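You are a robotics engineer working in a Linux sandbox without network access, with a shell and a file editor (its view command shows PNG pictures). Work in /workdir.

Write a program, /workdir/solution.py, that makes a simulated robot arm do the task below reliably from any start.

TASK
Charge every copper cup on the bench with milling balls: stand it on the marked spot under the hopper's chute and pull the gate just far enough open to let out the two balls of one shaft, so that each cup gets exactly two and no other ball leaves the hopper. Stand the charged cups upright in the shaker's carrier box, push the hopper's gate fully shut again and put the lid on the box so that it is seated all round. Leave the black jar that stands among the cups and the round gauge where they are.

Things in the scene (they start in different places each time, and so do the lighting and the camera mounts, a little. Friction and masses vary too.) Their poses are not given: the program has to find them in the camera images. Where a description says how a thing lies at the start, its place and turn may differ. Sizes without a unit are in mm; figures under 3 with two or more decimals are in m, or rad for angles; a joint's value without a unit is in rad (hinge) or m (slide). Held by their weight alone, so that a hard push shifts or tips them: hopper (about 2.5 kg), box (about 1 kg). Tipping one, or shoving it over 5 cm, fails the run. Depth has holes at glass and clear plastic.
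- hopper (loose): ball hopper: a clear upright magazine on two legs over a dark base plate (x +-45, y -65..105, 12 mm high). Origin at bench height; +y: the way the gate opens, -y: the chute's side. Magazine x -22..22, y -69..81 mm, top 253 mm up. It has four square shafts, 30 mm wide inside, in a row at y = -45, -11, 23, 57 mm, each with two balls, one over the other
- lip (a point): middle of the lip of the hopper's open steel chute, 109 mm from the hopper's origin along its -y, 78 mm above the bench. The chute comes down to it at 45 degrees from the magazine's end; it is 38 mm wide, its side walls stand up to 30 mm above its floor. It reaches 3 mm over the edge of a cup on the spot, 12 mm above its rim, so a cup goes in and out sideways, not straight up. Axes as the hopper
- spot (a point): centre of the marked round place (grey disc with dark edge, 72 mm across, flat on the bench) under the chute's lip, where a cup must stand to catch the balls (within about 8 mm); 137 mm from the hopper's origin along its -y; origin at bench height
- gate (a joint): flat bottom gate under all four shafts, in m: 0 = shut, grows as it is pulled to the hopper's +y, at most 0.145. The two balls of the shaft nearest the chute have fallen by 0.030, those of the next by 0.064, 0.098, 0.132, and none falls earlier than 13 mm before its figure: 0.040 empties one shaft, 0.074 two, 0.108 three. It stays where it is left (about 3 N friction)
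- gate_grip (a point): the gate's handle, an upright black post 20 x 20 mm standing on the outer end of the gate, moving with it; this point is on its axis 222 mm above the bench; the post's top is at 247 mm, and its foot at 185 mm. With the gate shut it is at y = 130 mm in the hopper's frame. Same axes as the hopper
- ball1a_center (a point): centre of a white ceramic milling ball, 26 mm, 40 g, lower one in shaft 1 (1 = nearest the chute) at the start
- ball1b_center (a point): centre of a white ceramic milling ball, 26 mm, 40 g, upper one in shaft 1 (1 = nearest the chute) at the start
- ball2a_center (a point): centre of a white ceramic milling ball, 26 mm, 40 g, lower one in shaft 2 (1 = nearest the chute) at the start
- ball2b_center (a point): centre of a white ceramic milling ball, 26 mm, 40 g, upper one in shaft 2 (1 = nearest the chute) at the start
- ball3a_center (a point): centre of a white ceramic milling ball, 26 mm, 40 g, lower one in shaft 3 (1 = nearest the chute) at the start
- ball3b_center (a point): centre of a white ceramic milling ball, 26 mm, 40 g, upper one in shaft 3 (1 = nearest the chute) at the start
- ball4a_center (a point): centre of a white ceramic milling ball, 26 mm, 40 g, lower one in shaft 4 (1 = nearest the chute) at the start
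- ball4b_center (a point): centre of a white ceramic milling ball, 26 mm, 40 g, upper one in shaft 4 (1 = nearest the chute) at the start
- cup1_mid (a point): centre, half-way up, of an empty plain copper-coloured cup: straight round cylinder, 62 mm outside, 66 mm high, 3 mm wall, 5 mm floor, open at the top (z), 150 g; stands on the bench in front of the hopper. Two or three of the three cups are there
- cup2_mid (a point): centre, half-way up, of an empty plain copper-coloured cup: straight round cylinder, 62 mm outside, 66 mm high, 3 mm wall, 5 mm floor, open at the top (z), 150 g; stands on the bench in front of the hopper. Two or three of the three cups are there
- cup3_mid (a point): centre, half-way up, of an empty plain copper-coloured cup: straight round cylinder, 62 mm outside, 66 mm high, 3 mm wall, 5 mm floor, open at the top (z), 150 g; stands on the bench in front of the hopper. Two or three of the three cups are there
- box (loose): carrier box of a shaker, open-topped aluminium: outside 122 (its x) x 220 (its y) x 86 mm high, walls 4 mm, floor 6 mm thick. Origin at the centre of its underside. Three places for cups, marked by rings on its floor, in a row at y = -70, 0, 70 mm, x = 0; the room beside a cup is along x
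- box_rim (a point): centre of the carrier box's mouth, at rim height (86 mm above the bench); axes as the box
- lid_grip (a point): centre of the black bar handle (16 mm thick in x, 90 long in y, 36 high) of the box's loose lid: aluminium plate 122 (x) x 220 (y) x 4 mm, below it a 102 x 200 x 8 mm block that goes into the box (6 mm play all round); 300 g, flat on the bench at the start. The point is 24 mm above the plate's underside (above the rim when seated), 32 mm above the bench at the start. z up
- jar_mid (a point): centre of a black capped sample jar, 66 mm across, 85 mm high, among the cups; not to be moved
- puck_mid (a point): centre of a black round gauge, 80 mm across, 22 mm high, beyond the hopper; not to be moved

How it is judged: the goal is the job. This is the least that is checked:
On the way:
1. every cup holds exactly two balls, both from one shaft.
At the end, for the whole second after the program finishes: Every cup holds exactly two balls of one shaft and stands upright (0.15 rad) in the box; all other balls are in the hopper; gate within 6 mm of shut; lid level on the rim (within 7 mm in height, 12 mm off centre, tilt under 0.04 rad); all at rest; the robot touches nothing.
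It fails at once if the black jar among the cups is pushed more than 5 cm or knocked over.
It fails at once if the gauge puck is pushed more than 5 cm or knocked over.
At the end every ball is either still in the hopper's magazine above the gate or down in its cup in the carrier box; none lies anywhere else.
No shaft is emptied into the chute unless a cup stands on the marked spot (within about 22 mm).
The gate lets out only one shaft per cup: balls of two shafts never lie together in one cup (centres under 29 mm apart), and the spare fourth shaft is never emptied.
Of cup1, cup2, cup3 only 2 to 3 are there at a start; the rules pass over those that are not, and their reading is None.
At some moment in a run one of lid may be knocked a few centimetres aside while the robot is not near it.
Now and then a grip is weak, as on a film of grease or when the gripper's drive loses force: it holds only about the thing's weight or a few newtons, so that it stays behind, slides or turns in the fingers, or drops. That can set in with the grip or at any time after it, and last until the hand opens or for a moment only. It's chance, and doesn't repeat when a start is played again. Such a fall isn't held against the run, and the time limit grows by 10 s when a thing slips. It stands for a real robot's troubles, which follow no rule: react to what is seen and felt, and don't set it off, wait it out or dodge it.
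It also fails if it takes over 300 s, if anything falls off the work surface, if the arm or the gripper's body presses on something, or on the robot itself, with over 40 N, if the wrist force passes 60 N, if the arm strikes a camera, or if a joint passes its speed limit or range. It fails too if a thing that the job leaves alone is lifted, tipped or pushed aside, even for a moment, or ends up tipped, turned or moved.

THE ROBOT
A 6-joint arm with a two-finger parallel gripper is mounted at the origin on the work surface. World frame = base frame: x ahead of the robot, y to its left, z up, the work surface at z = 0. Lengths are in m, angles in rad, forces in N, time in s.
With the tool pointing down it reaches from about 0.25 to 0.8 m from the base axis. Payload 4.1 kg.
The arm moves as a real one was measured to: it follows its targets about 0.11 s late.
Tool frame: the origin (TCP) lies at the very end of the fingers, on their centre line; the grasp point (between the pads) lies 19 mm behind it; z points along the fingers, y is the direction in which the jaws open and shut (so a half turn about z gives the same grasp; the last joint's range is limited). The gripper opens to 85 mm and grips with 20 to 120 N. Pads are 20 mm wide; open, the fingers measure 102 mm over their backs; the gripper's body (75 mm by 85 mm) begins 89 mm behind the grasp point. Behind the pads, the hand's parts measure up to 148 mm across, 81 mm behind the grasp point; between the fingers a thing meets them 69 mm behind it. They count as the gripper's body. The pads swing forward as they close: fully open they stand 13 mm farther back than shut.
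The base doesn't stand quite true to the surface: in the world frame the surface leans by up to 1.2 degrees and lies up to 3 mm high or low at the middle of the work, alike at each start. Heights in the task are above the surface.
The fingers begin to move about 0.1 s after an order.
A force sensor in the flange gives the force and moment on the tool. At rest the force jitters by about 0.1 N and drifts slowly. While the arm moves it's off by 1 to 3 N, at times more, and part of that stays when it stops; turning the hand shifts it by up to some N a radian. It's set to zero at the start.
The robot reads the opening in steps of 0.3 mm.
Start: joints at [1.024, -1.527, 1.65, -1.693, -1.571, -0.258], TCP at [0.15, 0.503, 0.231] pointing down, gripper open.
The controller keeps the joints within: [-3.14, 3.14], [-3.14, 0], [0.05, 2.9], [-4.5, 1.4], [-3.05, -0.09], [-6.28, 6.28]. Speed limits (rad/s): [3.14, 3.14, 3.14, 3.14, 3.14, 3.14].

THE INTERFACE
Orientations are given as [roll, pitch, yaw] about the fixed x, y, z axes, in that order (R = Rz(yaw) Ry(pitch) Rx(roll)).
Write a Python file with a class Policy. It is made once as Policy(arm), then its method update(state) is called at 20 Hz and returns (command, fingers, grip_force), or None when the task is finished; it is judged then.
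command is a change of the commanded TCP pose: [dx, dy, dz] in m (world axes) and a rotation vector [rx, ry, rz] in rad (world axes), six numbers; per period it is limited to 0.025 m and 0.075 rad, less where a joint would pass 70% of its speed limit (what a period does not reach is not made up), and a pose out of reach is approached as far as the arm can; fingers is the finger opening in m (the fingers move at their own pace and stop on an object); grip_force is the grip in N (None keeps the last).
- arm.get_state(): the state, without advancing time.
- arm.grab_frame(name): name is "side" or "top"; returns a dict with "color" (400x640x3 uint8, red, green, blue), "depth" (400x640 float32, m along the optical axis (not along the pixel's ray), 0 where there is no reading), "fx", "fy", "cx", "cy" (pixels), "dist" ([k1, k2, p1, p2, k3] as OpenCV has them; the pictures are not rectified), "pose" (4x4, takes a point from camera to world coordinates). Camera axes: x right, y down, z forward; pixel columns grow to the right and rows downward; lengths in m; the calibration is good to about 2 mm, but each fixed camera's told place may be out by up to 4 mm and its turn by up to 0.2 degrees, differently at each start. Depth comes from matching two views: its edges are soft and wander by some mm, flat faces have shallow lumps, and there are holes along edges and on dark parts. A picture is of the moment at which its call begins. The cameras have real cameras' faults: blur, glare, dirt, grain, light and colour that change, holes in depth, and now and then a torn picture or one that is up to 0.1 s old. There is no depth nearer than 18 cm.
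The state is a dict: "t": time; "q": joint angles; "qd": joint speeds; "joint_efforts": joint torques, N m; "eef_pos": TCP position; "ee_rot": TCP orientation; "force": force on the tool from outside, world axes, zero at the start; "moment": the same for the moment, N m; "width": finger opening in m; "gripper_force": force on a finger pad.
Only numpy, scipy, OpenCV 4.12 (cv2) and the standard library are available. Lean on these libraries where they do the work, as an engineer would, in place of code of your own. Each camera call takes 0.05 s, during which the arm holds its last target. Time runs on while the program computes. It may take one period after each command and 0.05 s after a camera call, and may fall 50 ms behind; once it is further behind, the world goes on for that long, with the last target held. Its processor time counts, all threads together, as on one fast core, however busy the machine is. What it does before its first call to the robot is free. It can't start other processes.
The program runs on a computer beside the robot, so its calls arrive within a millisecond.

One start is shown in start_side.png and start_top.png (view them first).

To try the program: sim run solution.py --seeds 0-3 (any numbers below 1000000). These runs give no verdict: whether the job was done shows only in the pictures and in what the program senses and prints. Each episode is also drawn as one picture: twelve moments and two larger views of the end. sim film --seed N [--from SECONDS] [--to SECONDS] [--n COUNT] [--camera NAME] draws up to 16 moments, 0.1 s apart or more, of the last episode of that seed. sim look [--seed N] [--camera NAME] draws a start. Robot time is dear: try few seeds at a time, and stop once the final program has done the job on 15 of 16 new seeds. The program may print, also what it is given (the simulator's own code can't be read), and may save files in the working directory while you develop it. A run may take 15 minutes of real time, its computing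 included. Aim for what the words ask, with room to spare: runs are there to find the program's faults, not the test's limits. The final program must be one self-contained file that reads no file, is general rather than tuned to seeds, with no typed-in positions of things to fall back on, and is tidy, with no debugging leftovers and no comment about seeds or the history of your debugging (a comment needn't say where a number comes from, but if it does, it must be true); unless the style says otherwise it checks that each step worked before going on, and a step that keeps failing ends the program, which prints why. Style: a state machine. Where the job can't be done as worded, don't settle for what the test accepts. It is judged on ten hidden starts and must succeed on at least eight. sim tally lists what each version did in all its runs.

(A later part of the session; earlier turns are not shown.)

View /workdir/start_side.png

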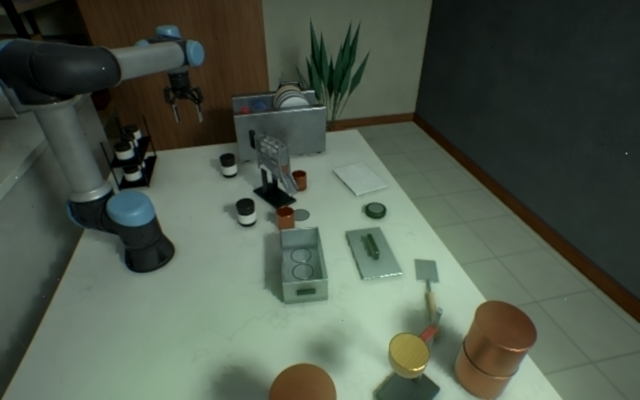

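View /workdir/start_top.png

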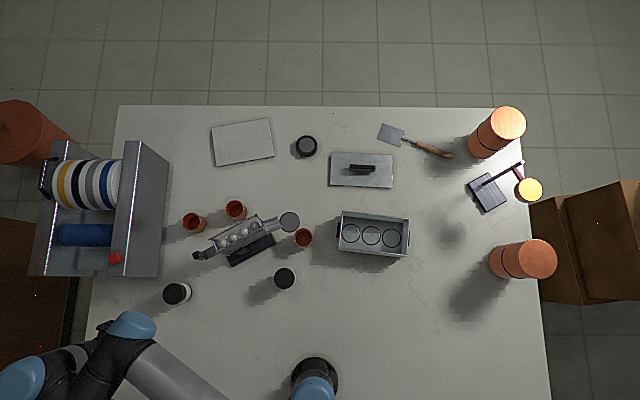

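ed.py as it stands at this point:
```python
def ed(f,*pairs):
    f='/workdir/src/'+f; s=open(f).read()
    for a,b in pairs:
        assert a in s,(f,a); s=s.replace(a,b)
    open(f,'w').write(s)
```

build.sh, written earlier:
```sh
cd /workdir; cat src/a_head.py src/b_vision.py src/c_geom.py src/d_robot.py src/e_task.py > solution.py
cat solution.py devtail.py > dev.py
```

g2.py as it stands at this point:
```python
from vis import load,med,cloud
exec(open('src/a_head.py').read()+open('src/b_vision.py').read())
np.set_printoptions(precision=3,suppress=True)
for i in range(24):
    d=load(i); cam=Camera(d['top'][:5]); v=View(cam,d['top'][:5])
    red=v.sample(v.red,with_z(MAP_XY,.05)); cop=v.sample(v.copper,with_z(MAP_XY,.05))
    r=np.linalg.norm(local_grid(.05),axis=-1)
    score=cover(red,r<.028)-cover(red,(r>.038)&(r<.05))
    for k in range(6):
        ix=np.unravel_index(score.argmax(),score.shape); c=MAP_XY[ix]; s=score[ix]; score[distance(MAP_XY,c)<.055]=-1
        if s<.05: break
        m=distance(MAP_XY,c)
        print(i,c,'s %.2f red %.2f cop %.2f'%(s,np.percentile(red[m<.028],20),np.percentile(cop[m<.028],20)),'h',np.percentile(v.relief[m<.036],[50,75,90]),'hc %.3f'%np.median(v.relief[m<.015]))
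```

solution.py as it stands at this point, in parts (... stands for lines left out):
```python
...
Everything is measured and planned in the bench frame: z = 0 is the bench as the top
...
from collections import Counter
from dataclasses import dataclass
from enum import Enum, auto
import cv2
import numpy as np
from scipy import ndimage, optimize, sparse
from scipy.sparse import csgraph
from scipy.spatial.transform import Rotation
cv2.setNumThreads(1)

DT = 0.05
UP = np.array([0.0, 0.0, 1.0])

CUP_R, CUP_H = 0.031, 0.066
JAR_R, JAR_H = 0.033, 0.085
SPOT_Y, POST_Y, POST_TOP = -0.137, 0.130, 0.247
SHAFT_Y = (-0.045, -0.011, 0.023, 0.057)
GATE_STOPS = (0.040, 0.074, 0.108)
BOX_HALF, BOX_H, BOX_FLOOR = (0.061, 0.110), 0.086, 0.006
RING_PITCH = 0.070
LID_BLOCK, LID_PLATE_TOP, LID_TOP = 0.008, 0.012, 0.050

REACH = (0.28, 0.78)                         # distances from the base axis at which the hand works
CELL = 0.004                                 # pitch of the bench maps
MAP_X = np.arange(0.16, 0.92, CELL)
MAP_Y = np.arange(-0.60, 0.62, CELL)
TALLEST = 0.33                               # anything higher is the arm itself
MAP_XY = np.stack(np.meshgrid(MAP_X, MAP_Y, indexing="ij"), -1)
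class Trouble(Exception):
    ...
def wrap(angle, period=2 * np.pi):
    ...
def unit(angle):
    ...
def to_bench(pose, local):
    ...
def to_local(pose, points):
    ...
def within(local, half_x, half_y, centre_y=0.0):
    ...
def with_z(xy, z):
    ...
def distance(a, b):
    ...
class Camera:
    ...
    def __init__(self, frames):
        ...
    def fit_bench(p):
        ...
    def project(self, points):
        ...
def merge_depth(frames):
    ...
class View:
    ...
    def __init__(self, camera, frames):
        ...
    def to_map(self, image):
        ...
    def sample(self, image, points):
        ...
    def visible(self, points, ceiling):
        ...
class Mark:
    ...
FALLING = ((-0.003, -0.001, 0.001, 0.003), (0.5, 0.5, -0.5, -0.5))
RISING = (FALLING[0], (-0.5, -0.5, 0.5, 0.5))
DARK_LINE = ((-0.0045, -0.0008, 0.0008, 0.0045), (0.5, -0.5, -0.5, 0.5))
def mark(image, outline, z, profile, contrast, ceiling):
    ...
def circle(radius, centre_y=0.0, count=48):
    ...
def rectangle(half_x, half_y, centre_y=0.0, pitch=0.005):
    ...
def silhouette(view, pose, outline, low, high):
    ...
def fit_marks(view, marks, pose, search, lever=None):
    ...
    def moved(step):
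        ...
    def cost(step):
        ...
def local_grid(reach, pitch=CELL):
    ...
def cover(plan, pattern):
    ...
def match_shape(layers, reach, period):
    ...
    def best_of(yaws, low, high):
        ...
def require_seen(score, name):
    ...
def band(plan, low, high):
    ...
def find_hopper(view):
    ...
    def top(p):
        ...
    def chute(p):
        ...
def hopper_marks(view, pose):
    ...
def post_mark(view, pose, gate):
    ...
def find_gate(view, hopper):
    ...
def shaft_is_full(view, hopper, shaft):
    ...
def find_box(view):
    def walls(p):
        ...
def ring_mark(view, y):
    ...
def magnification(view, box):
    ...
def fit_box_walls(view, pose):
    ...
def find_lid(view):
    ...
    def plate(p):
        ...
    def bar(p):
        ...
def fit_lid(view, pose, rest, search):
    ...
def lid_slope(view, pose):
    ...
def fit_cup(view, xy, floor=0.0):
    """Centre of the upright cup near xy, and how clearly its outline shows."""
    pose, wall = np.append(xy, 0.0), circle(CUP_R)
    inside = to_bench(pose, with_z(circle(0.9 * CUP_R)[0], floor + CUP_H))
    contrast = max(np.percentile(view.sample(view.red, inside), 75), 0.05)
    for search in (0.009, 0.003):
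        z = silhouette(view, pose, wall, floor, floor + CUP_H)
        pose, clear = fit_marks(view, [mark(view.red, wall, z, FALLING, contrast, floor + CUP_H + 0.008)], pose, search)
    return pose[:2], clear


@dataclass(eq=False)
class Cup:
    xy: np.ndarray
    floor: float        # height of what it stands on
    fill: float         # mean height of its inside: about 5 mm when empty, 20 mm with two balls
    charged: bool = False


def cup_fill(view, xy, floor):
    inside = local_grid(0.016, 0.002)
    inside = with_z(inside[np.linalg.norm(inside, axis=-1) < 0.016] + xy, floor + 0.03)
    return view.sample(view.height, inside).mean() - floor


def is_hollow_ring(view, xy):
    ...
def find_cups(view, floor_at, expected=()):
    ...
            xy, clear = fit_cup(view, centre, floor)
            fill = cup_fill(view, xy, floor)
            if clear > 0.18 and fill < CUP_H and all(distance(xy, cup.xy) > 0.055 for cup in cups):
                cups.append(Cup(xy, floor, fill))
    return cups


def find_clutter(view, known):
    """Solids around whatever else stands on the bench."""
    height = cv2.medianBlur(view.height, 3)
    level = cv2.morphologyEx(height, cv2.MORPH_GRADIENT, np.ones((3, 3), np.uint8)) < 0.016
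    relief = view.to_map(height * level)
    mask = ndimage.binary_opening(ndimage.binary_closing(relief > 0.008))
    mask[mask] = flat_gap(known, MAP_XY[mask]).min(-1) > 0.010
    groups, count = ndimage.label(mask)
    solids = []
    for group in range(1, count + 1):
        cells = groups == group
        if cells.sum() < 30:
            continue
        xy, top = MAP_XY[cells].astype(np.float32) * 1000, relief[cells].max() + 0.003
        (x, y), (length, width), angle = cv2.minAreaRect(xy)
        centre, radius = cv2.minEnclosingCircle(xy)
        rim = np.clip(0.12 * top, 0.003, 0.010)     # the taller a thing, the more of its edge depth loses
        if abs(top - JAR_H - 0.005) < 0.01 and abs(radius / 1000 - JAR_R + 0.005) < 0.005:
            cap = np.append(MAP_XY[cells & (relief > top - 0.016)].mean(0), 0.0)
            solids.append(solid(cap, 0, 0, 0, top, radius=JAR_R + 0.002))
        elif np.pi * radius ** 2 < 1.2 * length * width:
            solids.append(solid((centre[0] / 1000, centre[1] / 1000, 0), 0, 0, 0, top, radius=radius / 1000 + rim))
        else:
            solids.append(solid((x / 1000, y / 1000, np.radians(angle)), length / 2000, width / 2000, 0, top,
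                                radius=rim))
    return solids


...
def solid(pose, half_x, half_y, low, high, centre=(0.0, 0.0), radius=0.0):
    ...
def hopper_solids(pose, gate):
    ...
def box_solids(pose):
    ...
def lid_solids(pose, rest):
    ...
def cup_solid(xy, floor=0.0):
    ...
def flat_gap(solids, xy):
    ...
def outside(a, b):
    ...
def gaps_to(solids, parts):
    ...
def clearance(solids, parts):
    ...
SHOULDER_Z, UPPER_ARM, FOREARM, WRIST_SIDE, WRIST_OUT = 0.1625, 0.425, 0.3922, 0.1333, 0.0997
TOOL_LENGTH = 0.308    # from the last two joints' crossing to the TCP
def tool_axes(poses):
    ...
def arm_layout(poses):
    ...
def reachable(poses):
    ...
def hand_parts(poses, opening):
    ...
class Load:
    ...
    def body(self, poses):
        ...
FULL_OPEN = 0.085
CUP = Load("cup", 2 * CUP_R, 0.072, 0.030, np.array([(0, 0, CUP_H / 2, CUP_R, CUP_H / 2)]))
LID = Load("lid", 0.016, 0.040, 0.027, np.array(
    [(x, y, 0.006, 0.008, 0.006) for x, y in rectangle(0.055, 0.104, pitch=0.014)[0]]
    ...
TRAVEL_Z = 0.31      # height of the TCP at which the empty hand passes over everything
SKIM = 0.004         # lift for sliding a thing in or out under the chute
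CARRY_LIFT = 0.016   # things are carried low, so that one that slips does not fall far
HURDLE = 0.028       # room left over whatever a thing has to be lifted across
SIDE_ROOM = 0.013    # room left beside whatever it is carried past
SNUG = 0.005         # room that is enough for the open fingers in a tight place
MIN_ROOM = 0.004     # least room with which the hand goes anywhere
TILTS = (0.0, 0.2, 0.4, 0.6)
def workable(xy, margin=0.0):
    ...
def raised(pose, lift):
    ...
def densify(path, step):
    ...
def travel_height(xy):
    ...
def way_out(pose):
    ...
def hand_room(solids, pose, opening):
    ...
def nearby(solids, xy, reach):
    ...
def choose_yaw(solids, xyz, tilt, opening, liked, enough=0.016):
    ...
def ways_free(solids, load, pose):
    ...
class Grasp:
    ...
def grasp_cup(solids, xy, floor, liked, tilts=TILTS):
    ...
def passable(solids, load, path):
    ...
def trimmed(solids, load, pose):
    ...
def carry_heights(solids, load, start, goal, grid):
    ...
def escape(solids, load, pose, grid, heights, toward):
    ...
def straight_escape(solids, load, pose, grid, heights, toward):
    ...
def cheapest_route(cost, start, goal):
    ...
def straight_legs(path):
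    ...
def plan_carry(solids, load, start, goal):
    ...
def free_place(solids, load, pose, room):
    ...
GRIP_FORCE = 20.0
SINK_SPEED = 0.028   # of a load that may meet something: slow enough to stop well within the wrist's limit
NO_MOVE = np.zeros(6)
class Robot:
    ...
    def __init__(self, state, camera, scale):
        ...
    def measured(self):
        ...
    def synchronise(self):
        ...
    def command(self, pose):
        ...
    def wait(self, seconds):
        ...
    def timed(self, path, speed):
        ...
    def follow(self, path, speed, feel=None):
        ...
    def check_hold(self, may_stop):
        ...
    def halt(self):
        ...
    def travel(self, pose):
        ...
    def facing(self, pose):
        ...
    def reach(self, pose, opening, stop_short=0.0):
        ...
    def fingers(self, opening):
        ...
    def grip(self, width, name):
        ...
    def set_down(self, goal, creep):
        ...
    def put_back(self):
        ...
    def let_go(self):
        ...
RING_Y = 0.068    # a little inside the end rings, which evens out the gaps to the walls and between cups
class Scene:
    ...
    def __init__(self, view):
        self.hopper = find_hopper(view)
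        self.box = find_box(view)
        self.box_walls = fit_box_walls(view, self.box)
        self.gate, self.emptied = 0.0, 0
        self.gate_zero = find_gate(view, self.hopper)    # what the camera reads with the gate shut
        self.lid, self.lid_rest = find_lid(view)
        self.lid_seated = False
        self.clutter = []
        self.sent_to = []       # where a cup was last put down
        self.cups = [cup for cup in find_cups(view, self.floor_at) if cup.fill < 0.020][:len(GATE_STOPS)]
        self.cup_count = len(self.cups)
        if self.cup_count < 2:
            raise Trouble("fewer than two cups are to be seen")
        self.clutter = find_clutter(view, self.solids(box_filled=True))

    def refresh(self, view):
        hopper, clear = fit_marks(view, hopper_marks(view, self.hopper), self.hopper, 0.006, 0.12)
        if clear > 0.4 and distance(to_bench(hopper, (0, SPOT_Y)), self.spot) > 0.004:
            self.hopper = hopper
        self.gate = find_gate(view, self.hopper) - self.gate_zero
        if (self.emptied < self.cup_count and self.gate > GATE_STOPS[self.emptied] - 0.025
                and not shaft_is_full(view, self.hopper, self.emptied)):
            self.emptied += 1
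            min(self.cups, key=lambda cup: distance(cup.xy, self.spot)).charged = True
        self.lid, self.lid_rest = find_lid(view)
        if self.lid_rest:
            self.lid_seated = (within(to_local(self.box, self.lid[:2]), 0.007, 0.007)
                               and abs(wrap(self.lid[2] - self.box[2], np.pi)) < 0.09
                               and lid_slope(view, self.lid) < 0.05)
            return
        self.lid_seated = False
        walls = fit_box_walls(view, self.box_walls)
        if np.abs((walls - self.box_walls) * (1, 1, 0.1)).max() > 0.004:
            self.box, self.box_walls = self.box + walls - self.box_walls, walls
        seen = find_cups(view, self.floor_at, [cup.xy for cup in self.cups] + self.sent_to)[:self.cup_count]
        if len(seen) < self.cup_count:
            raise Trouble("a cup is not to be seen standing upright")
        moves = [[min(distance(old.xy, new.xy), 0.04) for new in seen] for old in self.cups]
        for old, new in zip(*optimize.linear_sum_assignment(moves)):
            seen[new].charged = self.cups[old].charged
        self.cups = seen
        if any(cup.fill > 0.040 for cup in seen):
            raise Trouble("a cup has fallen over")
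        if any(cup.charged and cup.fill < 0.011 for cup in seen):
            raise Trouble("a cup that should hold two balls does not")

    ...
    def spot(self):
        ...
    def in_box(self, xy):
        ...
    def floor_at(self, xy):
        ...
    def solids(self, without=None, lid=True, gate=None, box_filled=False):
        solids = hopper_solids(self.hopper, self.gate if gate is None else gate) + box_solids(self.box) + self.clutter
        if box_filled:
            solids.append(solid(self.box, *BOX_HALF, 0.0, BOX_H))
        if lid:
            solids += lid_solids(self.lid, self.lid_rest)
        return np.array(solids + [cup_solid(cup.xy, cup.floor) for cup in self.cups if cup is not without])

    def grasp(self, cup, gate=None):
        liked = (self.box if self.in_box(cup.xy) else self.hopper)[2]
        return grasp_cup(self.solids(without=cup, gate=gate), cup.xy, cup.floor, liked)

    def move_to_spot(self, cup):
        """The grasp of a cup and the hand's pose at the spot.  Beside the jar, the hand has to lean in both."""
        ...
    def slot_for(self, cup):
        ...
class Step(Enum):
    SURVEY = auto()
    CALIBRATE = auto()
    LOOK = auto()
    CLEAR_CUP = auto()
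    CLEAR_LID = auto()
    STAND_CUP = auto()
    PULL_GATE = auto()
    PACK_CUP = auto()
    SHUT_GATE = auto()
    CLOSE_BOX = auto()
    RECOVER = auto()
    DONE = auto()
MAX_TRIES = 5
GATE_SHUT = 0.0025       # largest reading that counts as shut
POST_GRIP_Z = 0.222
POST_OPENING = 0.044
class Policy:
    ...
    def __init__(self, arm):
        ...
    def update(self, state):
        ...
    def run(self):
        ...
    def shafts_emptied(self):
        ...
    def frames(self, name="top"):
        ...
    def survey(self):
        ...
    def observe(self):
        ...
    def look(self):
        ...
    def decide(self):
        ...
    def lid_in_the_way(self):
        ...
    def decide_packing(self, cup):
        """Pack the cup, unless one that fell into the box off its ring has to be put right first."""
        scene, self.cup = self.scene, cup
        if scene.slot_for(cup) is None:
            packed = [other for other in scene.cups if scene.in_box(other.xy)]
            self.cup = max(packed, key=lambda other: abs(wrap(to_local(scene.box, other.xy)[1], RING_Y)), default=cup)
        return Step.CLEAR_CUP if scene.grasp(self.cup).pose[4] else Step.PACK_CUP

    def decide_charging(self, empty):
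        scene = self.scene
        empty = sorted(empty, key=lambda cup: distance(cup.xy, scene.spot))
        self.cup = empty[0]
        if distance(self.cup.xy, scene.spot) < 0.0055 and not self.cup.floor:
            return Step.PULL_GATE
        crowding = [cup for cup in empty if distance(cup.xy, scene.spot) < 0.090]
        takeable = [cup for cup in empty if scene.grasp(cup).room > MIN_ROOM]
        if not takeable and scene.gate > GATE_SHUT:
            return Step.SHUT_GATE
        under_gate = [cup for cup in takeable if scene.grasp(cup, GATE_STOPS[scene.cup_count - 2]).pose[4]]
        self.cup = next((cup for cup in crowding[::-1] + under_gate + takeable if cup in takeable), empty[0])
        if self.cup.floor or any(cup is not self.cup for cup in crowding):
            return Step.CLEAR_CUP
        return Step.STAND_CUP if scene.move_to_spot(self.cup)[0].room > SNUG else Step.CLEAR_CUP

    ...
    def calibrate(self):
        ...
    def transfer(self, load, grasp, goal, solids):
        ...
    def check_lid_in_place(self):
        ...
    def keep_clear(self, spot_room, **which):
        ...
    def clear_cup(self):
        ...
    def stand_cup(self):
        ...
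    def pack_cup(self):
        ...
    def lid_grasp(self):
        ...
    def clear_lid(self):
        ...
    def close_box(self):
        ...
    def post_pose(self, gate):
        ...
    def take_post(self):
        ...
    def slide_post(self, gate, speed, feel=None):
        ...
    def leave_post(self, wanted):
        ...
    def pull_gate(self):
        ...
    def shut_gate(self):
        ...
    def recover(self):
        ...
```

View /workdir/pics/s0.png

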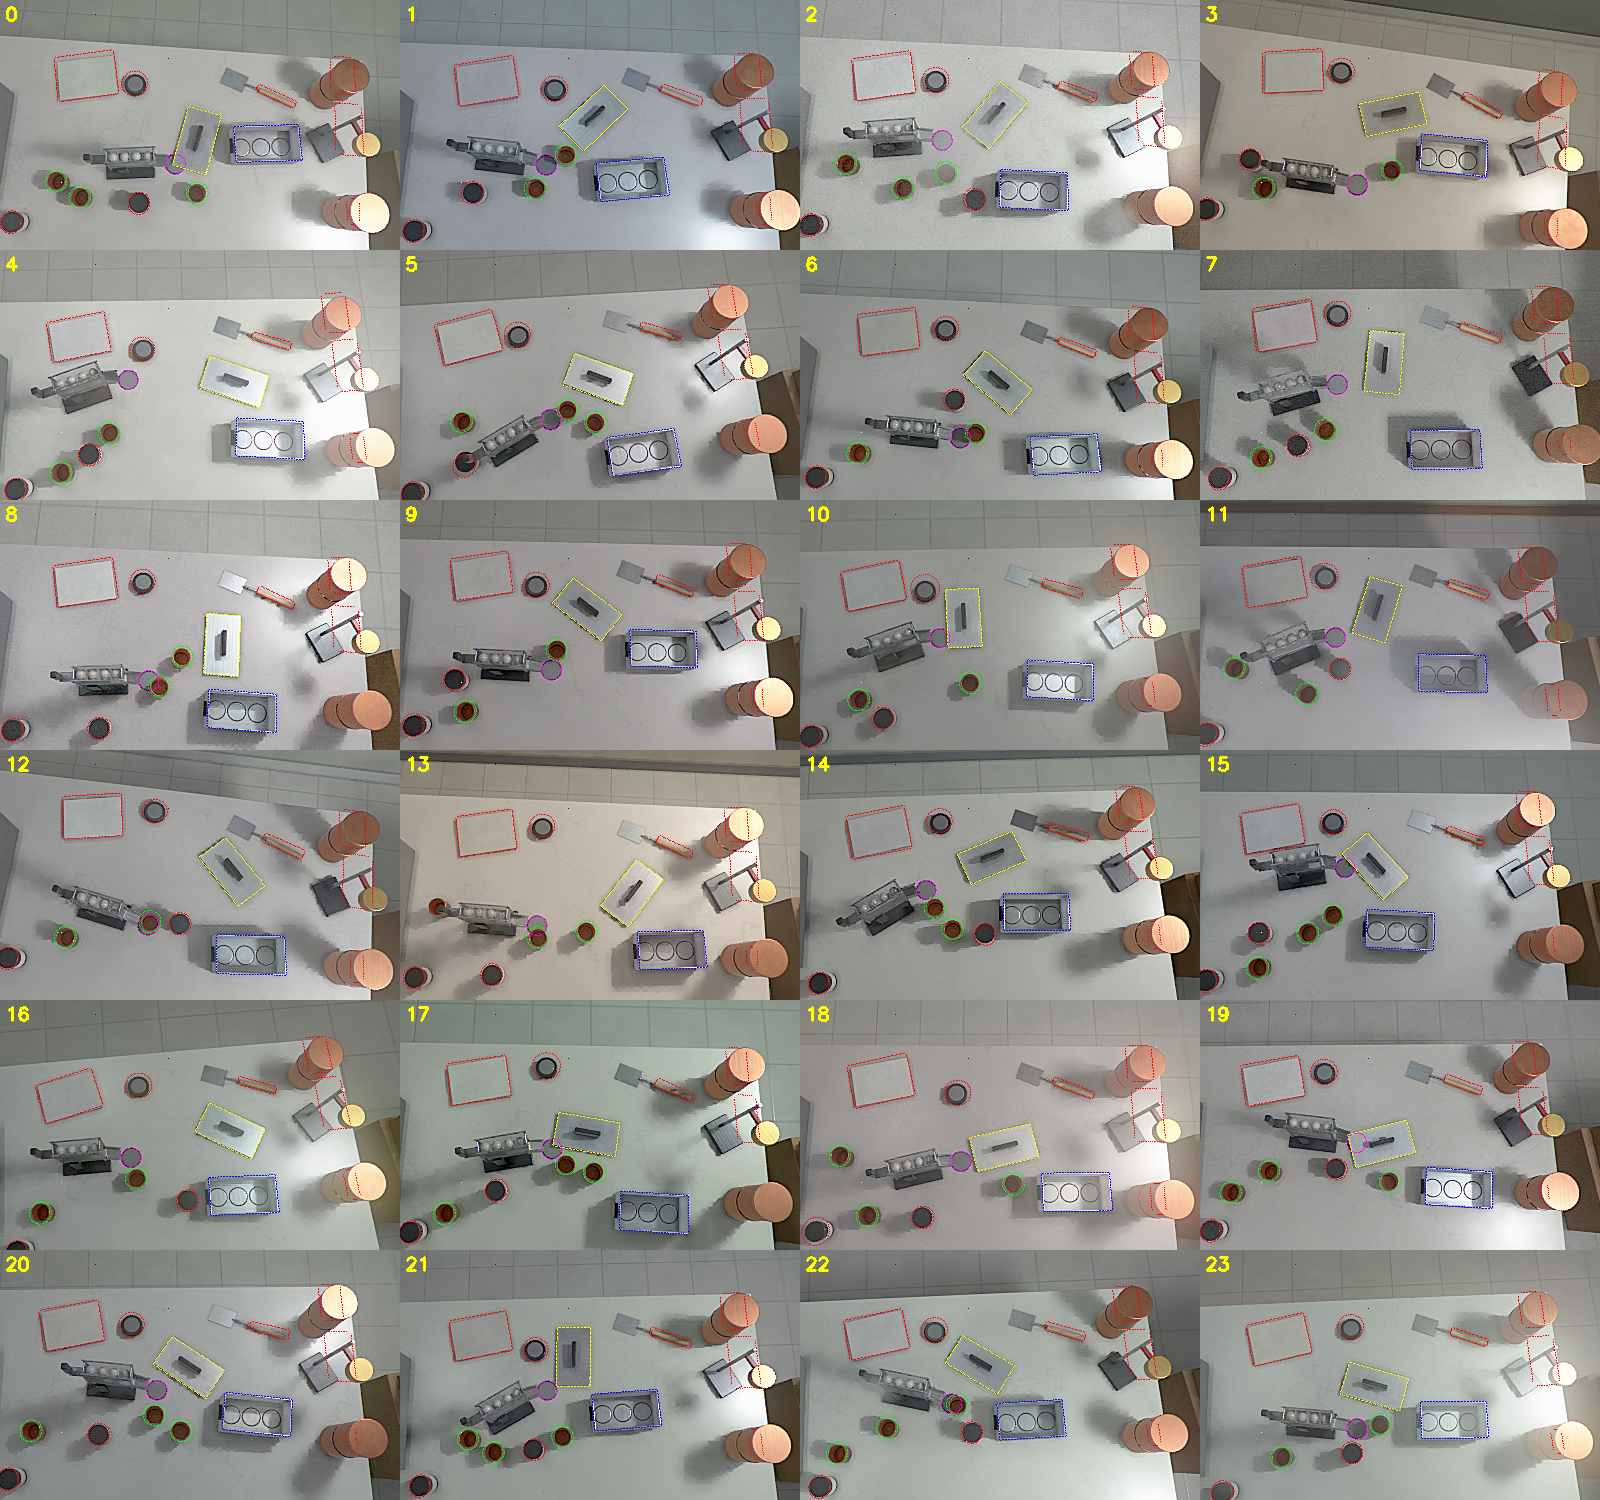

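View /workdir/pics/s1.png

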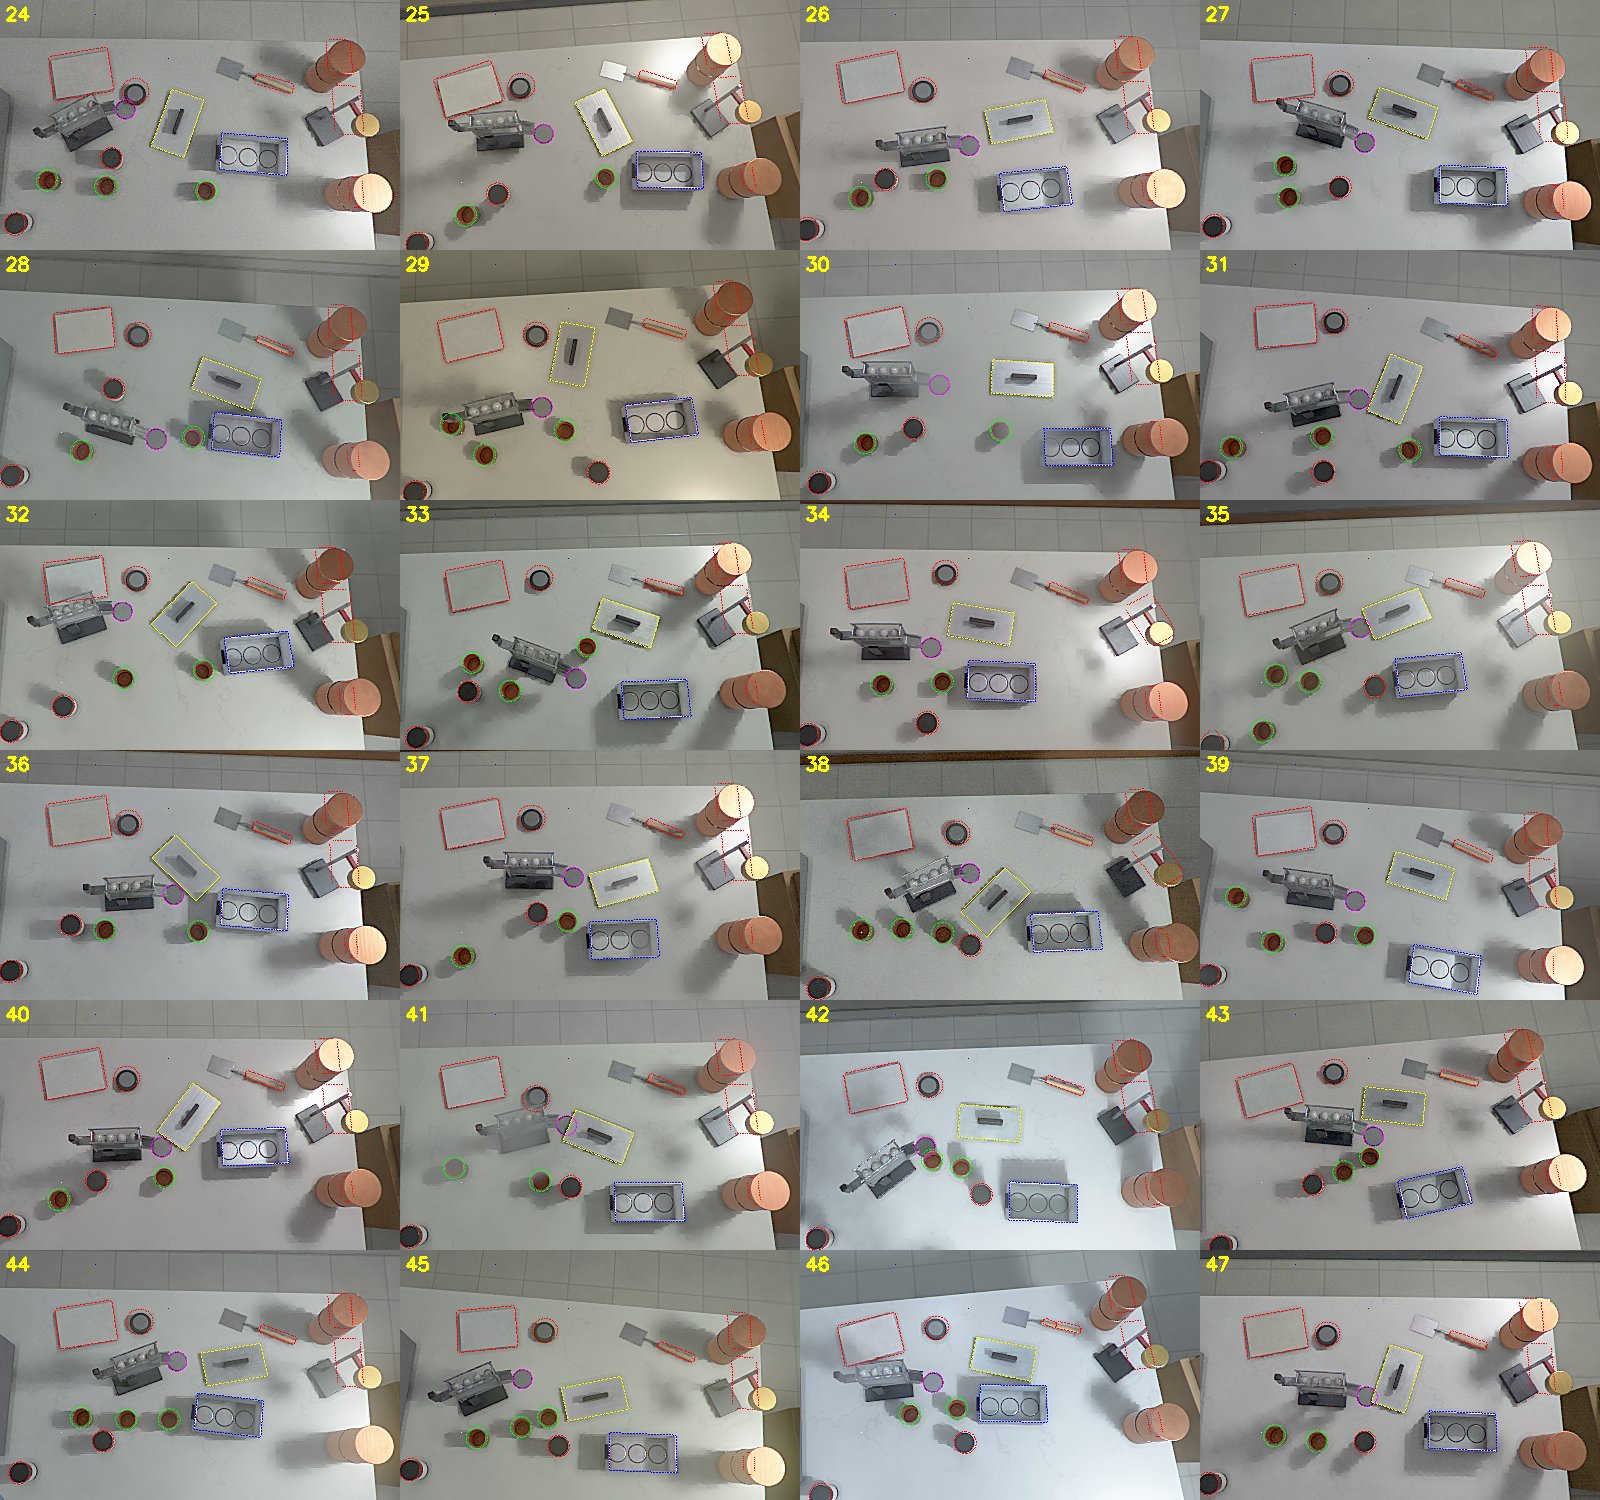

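```bash
cd /workdir && cat > z.py <<'E'
import glob,pickle,sys
from solution import *
np.set_printoptions(precision=1,suppress=True,linewidth=200)
F=sorted(glob.glob('data2/*.pkl')); ims=[]
for i,loc in ((13,.18),(29,.18),(24,-.137)):
    T=pickle.load(open(F[i],'rb'))['top']; cam=Camera(T[:5]); v=View(cam,T[:5]); sc=Scene(v)
    print(i,[(1e3*to_local(sc.hopper,c.xy),round(c.fill*1e3)) for c in sc.cups],len(sc.clutter))
    im=np.median([f['color'] for f in T],0).astype(np.uint8)[...,::-1]
    px=cam.project(with_z(to_bench(sc.hopper,(0,loc))[None],.05))[0].astype(int); o=px-(30,30)
    a=cv2.resize(im[o[1]:o[1]+60,o[0]:o[0]+60],None,fx=8,fy=8,interpolation=cv2.INTER_CUBIC)
    def dr(P,z,c):
        for q in cam.project(with_z(P,z)): cv2.circle(a,tuple(np.rint((q-o+.5)*8).astype(int)),1,c,-1)
    for c in sc.cups: dr(circle(.031)[0]+c.xy,.066,(0,255,0))
    for c in sc.clutter:
        if not c[3]: dr(circle(c[5])[0]+c[:2],c[7]-.005,(0,0,255))
    if i==24:
        for c in sc.clutter:
            if distance(c[:2],sc.spot)<.15: print(1e3*np.array(c),1e3*(to_local(sc.hopper,np.array(c[:2]))-(0,SPOT_Y)),1e3*distance(c[:2],sc.spot))
    h=cv2.applyColorMap(cv2.resize((v.height[o[1]:o[1]+60,o[0]:o[0]+60]/(.25 if loc>0 else .06)*255).clip(0,255).astype(np.uint8),None,fx=8,fy=8,interpolation=0),cv2.COLORMAP_JET)
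    ims.append(np.vstack([a,h]))
cv2.imwrite('pics/a.png',np.hstack(ims))
E
python z.py
```

View /workdir/pics/a.png

```text
13 [(array([ -12.8, -309. ]), 6), (array([ -45.9, -146.9]), 2)] 9
29 [(array([-101.3, -193.8]), 5), (array([-118.8,   76.9]), 4), (array([  2.9, 164.8]), 12)] 9
24 [(array([-390.8, -238.3]), 5), (array([-106.6,  206.4]), 7), (array([-217.3,   45. ]), 4)] 9
[734.4  76.2   0.    0.    0.   47.5   0.   30.4] [ 33.8 -60.8] 69.58227597403491
```

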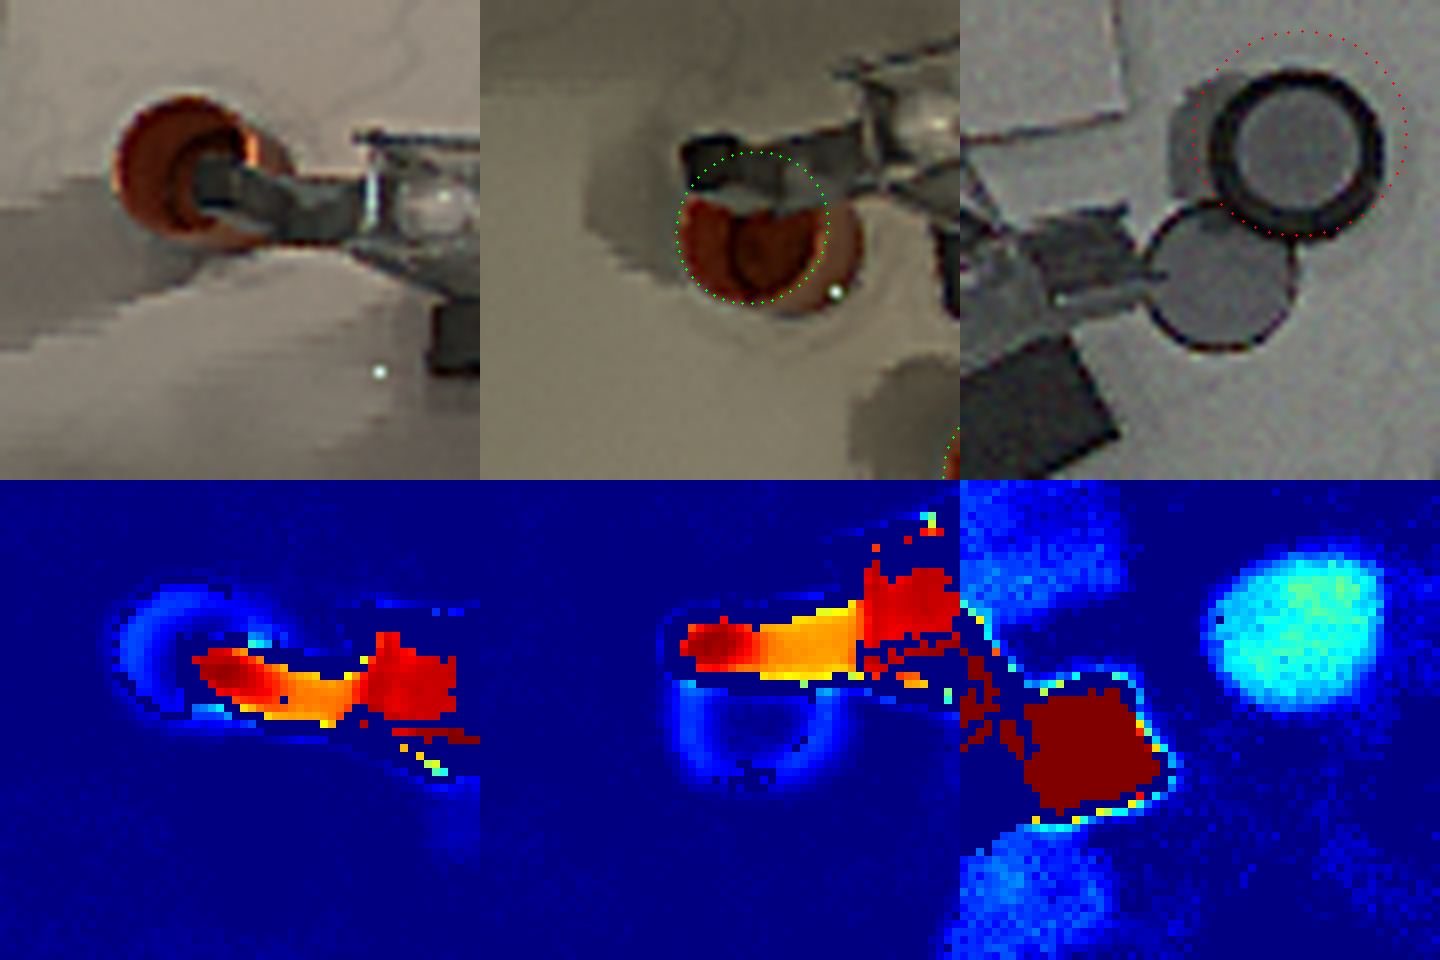

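```bash
cd /workdir && python - <<'E'
from ed import ed
s=open('src/b_vision.py').read()
a=s.index("def cup_fill"); b=s.index("def find_clutter")
ed('b_vision.py',(s[a:b],'''def hopper_shade(view, hopper):
    """An image that is 1 where the hopper's magazine, gate or post hide what is below."""
    tall = (view.height > 0.12) & within(to_local(hopper, view.points), 0.035, 0.190, 0.100)
    return cv2.dilate(tall.astype(np.float32), np.ones((3, 3), np.uint8))


def cup_fill(view, shade, xy, floor):
    inside = local_grid(0.016, 0.002)
    inside = with_z(inside[np.linalg.norm(inside, axis=-1) < 0.016] + xy, floor + 0.03)
    shown = view.sample(shade, inside) < 0.01
    return view.sample(view.height, inside)[shown].mean() - floor if shown.mean() > 0.4 else np.nan


def is_hollow_ring(view, shade, xy):
    """Whether depth shows a free-standing wall all round a low middle."""
    normals = circle(1.0, count=12)[0]
    wall = view.sample(view.height, with_z(xy + normals[:, None] * np.arange(0.022, 0.036, 0.003)[:, None], 0.05))
    beyond = view.sample(view.height, with_z(xy + 0.052 * normals, 0.03))
    return (band(wall.max(1), 0.016, 0.075).sum() >= 10 and cup_fill(view, shade, xy, 0.0) < 0.012
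            and np.median(beyond) < 0.008)


def find_cups(view, hopper, floor_at, expected=()):
    """The standing cups, reddest first.  One that haze makes faint must be expected or show its shape."""
    shade = hopper_shade(view, hopper)
    relief = view.to_map(view.height * (1 - shade))
    red, hidden = view.sample(view.red, with_z(MAP_XY, 0.06)), view.sample(shade, with_z(MAP_XY, 0.06))
    radius = np.linalg.norm(local_grid(0.044), axis=-1)
    on_rim, outside_rim = (cover(red * (1 - hidden), ring) / (1 - cover(hidden, ring)).clip(0.5)
                           for ring in (band(radius, 0.021, 0.031), band(radius, 0.035, 0.043)))
    score = on_rim - outside_rim
    cups = []
    while score.max() > 0.03:
        peak, centre = score.max(), MAP_XY[np.unravel_index(score.argmax(), score.shape)]
        score[distance(MAP_XY, centre) < 0.050] = 0
        heights = relief[distance(MAP_XY, centre) < 0.034]
        if np.hypot(*centre) > REACH[1] or np.percentile(heights, 92) < 0.015 or np.percentile(heights, 65) > 0.075:
            continue
        if peak > 0.12 or any(distance(centre, xy) < 0.022 for xy in expected) or is_hollow_ring(view, shade, centre):
            floor = floor_at(centre)
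            xy, clear = fit_cup(view, centre, floor)
            fill = cup_fill(view, shade, xy, floor)
            if clear > 0.18 and not fill > CUP_H and all(distance(xy, cup.xy) > 0.055 for cup in cups):
                cups.append(Cup(xy, floor, fill))
    return cups


def fit_gauge(view, xy):
    pose, edge = np.append(xy, 0.0), circle(GAUGE_R)
    outline = mark(view.light, edge, silhouette(view, pose, edge, 0.0, GAUGE_H), RISING, 0.5, GAUGE_H + 0.015)
    return fit_marks(view, [outline], pose, 0.012)


'''),
("about 5 mm when empty, 20 mm with two balls","about 5 mm when empty, 20 mm with two balls; NaN if hidden"),
("""            solids.append(solid((centre[0] / 1000, centre[1] / 1000, 0), 0, 0, 0, top, radius=radius / 1000 + rim))
""","""            pose, radius = np.append(centre, 0.0) / 1000, radius / 1000 + rim
            if top < GAUGE_H + 0.015 and abs(radius - GAUGE_R) < 0.016:
                fitted, clear = fit_gauge(view, pose[:2])
                if clear > 0.5:
                    pose, radius = fitted, GAUGE_R + 0.002
            solids.append(solid(pose, 0, 0, 0, top, radius=radius))
"""))
ed('a_head.py',("SPOT_Y, POST_Y","GAUGE_R, GAUGE_H = 0.040, 0.022\nSPOT_Y, POST_Y"))
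ed('e_task.py',("""        self.cups = [cup for cup in find_cups(view, self.floor_at) if cup.fill < 0.020][:len(GATE_STOPS)]
""","""        seen = find_cups(view, self.hopper, self.floor_at)
        self.cups = [cup for cup in seen if not cup.fill > 0.020][:len(GATE_STOPS)]
"""),
("""        seen = find_cups(view, self.floor_at, [cup.xy for cup in self.cups] + self.sent_to)[:self.cup_count]
""","""        expected = [cup.xy for cup in self.cups] + self.sent_to
        seen = find_cups(view, self.hopper, self.floor_at, expected)[:self.cup_count]
"""),
("""        under_gate = [cup for cup in takeable if scene.grasp(cup, GATE_STOPS[scene.cup_count - 2]).pose[4]]
        self.cup = next((cup for cup in crowding[::-1] + under_gate + takeable if cup in takeable), empty[0])
""","""        by_gate = [cup for cup in empty if within(to_local(scene.hopper, cup.xy), 0.10, 0.13, POST_Y + 0.10)]
        self.cup = next((cup for cup in crowding[::-1] + by_gate + takeable if cup in takeable), empty[0])
"""),
("""    def decide_charging(self, empty):
""","""    def decide_charging(self, empty):
        \"\"\"Cups that crowd the spot go first, then those that the opening gate would come to hide.\"\"\"
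"""),
("""    def grasp(self, cup, gate=None):""","""    def grasp(self, cup):"""),
("self.solids(without=cup, gate=gate), cup.xy","self.solids(without=cup), cup.xy"))
E
bash build.sh; awk 'length>120{print FILENAME": "FNR": "length}' solution.py; export OMP_NUM_THREADS=1 OPENBLAS_NUM_THREADS=1; cp pics/s0.png pics/s0old.png; python scr.py | awk '{print $1,$2,$3,$4,$5,$9,$10,$11,$12,$13,$14,$15}' | cut -c1-90 > o.txt; awk '{printf "%s%s ",$1,$2}' o.txt; echo; grep -v " ok" o.txt; grep -E "^(13|29|39|24|40) " o.txt
cat > occ.py <<'E'
import glob,pickle,copy
from solution import *
r=np.random.default_rng(0); E=[]; 
for f in sorted(glob.glob('data2/*.pkl')):
    T=pickle.load(open(f,'rb'))['top'][:5]; cam=Camera(T); v=View(cam,T); sc=Scene(v)
    g=[c for c in sc.clutter if not c[3] and c[7]<.04]
    c=max(sc.cups,key=lambda c:c.xy[1]); off=r.uniform(-.03,.03)
    top=cam.eye[:2]+(c.xy-cam.eye[:2])*(cam.eye[2]-.185)/(cam.eye[2]-.06); yaw=sc.hopper[2]
    h=np.array([*(top-to_bench(np.array([0,0,yaw]),(off,.18))),yaw])
    P=cam.project(with_z(to_bench(h,[(-.017,.09),(.017,.09),(.017,.18+r.uniform(0,.06)),(-.017,.23)]),.185))
    m=cv2.fillConvexPoly(np.zeros((400,640),np.uint8),np.rint(P).astype(np.int32),1)>0
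    T=copy.deepcopy(T)
    for t in T: t['color'][m]=90; t['depth'][m]=((.185-cam.eye[2])/cam.rays[...,2])[m]; t['depth'][(cv2.dilate(m.astype(np.uint8),np.ones((3,3)))>0)&~m]=0
    s=find_cups(View(cam,T),h,sc.floor_at,[k.xy for k in sc.cups]); b=min(s,key=lambda k:distance(k.xy,c.xy))
    print('%d/%d off %.0f err %.1f fill %.0f'%(len(s),len(sc.cups),off*1e3,1e3*distance(b.xy,c.xy),b.fill*1e3),'gauge',[round(k[5]*1e3) for k in g],end=' | ')
E
python occ.py
```

```text

3/3 off 8 err 0.5 fill nan gauge [42] | 2/2 off -28 err 2.5 fill 7 gauge [42] | 3/3 off 19 err 0.6 fill nan gauge [42] | 2/2 off 6 err 1.6 fill nan gauge [42] | 2/2 off 3 err 0.2 fill nan gauge [42] | 3/3 off 19 err 0.9 fill nan gauge [42] | 2/2 off 21 err 0.7 fill nan gauge [42] | 2/2 off 14 err 0.9 fill nan gauge [42] | 2/2 off 22 err 1.2 fill nan gauge [42] | 2/2 off -12 err 1.6 fill nan gauge [42] | 2/2 off -28 err 1.8 fill 6 gauge [42] | 2/2 off 10 err 0.2 fill nan gauge [42] | 2/2 off 7 err 1.3 fill nan gauge [42] | 3/3 off 30 err 1.0 fill nan gauge [42] | 2/2 off 11 err 0.7 fill nan gauge [42] | 3/3 off 11 err 1.4 fill nan gauge [42] | 2/2 off -22 err 2.2 fill 10 gauge [42] | 3/3 off 2 err 0.3 fill nan gauge [42] | 3/3 off -1 err 11.7 fill nan gauge [42] | 3/3 off 26 err 1.6 fill 8 gauge [42] | 3/3 off 4 err 0.3 fill nan gauge [42] | 3/3 off 6 err 0.4 fill nan gauge [42] | 3/3 off -7 err 1.4 fill nan gauge [42] | 2/2 off -16 err 0.9 fill nan gauge [42] | 3/3 off -25 err 1.8 fill 7 gauge [42] | 2/2 off 17 err 1.0 fill nan gauge [42] | 2/2 off 23 err 0.9 fill nan gauge [42] | 2/2 off -10 err 1.6 fill nan gauge [42] | 2/2 off -3 err 0.4 fill nan gauge [42] | 3/3 off -16 err 0.5 fill nan gauge [42] | 2/2 off -6 err 0.5 fill nan gauge [42] | 3/3 off -25 err 1.5 fill 6 gauge [42] | 2/2 off -12 err 3.9 fill nan gauge [42] | 3/3 off -18 err 1.2 fill nan gauge [42] | 2/2 off -8 err 1.1 fill nan gauge [42] | 3/3 off 8 err 0.5 fill nan gauge [42] | 2/2 off -4 err 1.0 fill nan gauge [42] | 2/2 off -0 err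 0.3 fill nan gauge [42] | 3/3 off 7 err 0.5 fill nan gauge [42] | 3/3 off 27 err 1.4 fill 9 gauge [42] | 
multiprocessing.pool.RemoteTraceback: 
"""
Traceback (most recent call last):
  File "/workdir/scr.py", line 28, in one
    n=sc.cup_count; fills=[round(c.fill*1e3) for c in sc.cups]
                           ~~~~~^^^^^^^^^^^^
ValueError: cannot convert float NaN to integer
"""

The above exception was the direct cause of the following exception:

Traceback (most recent call last):
  File "/workdir/scr.py", line 33, in <module>
    R=Pool(4).map(one,list(enumerate(F)),1)
ValueError: cannot convert float NaN to integer
```

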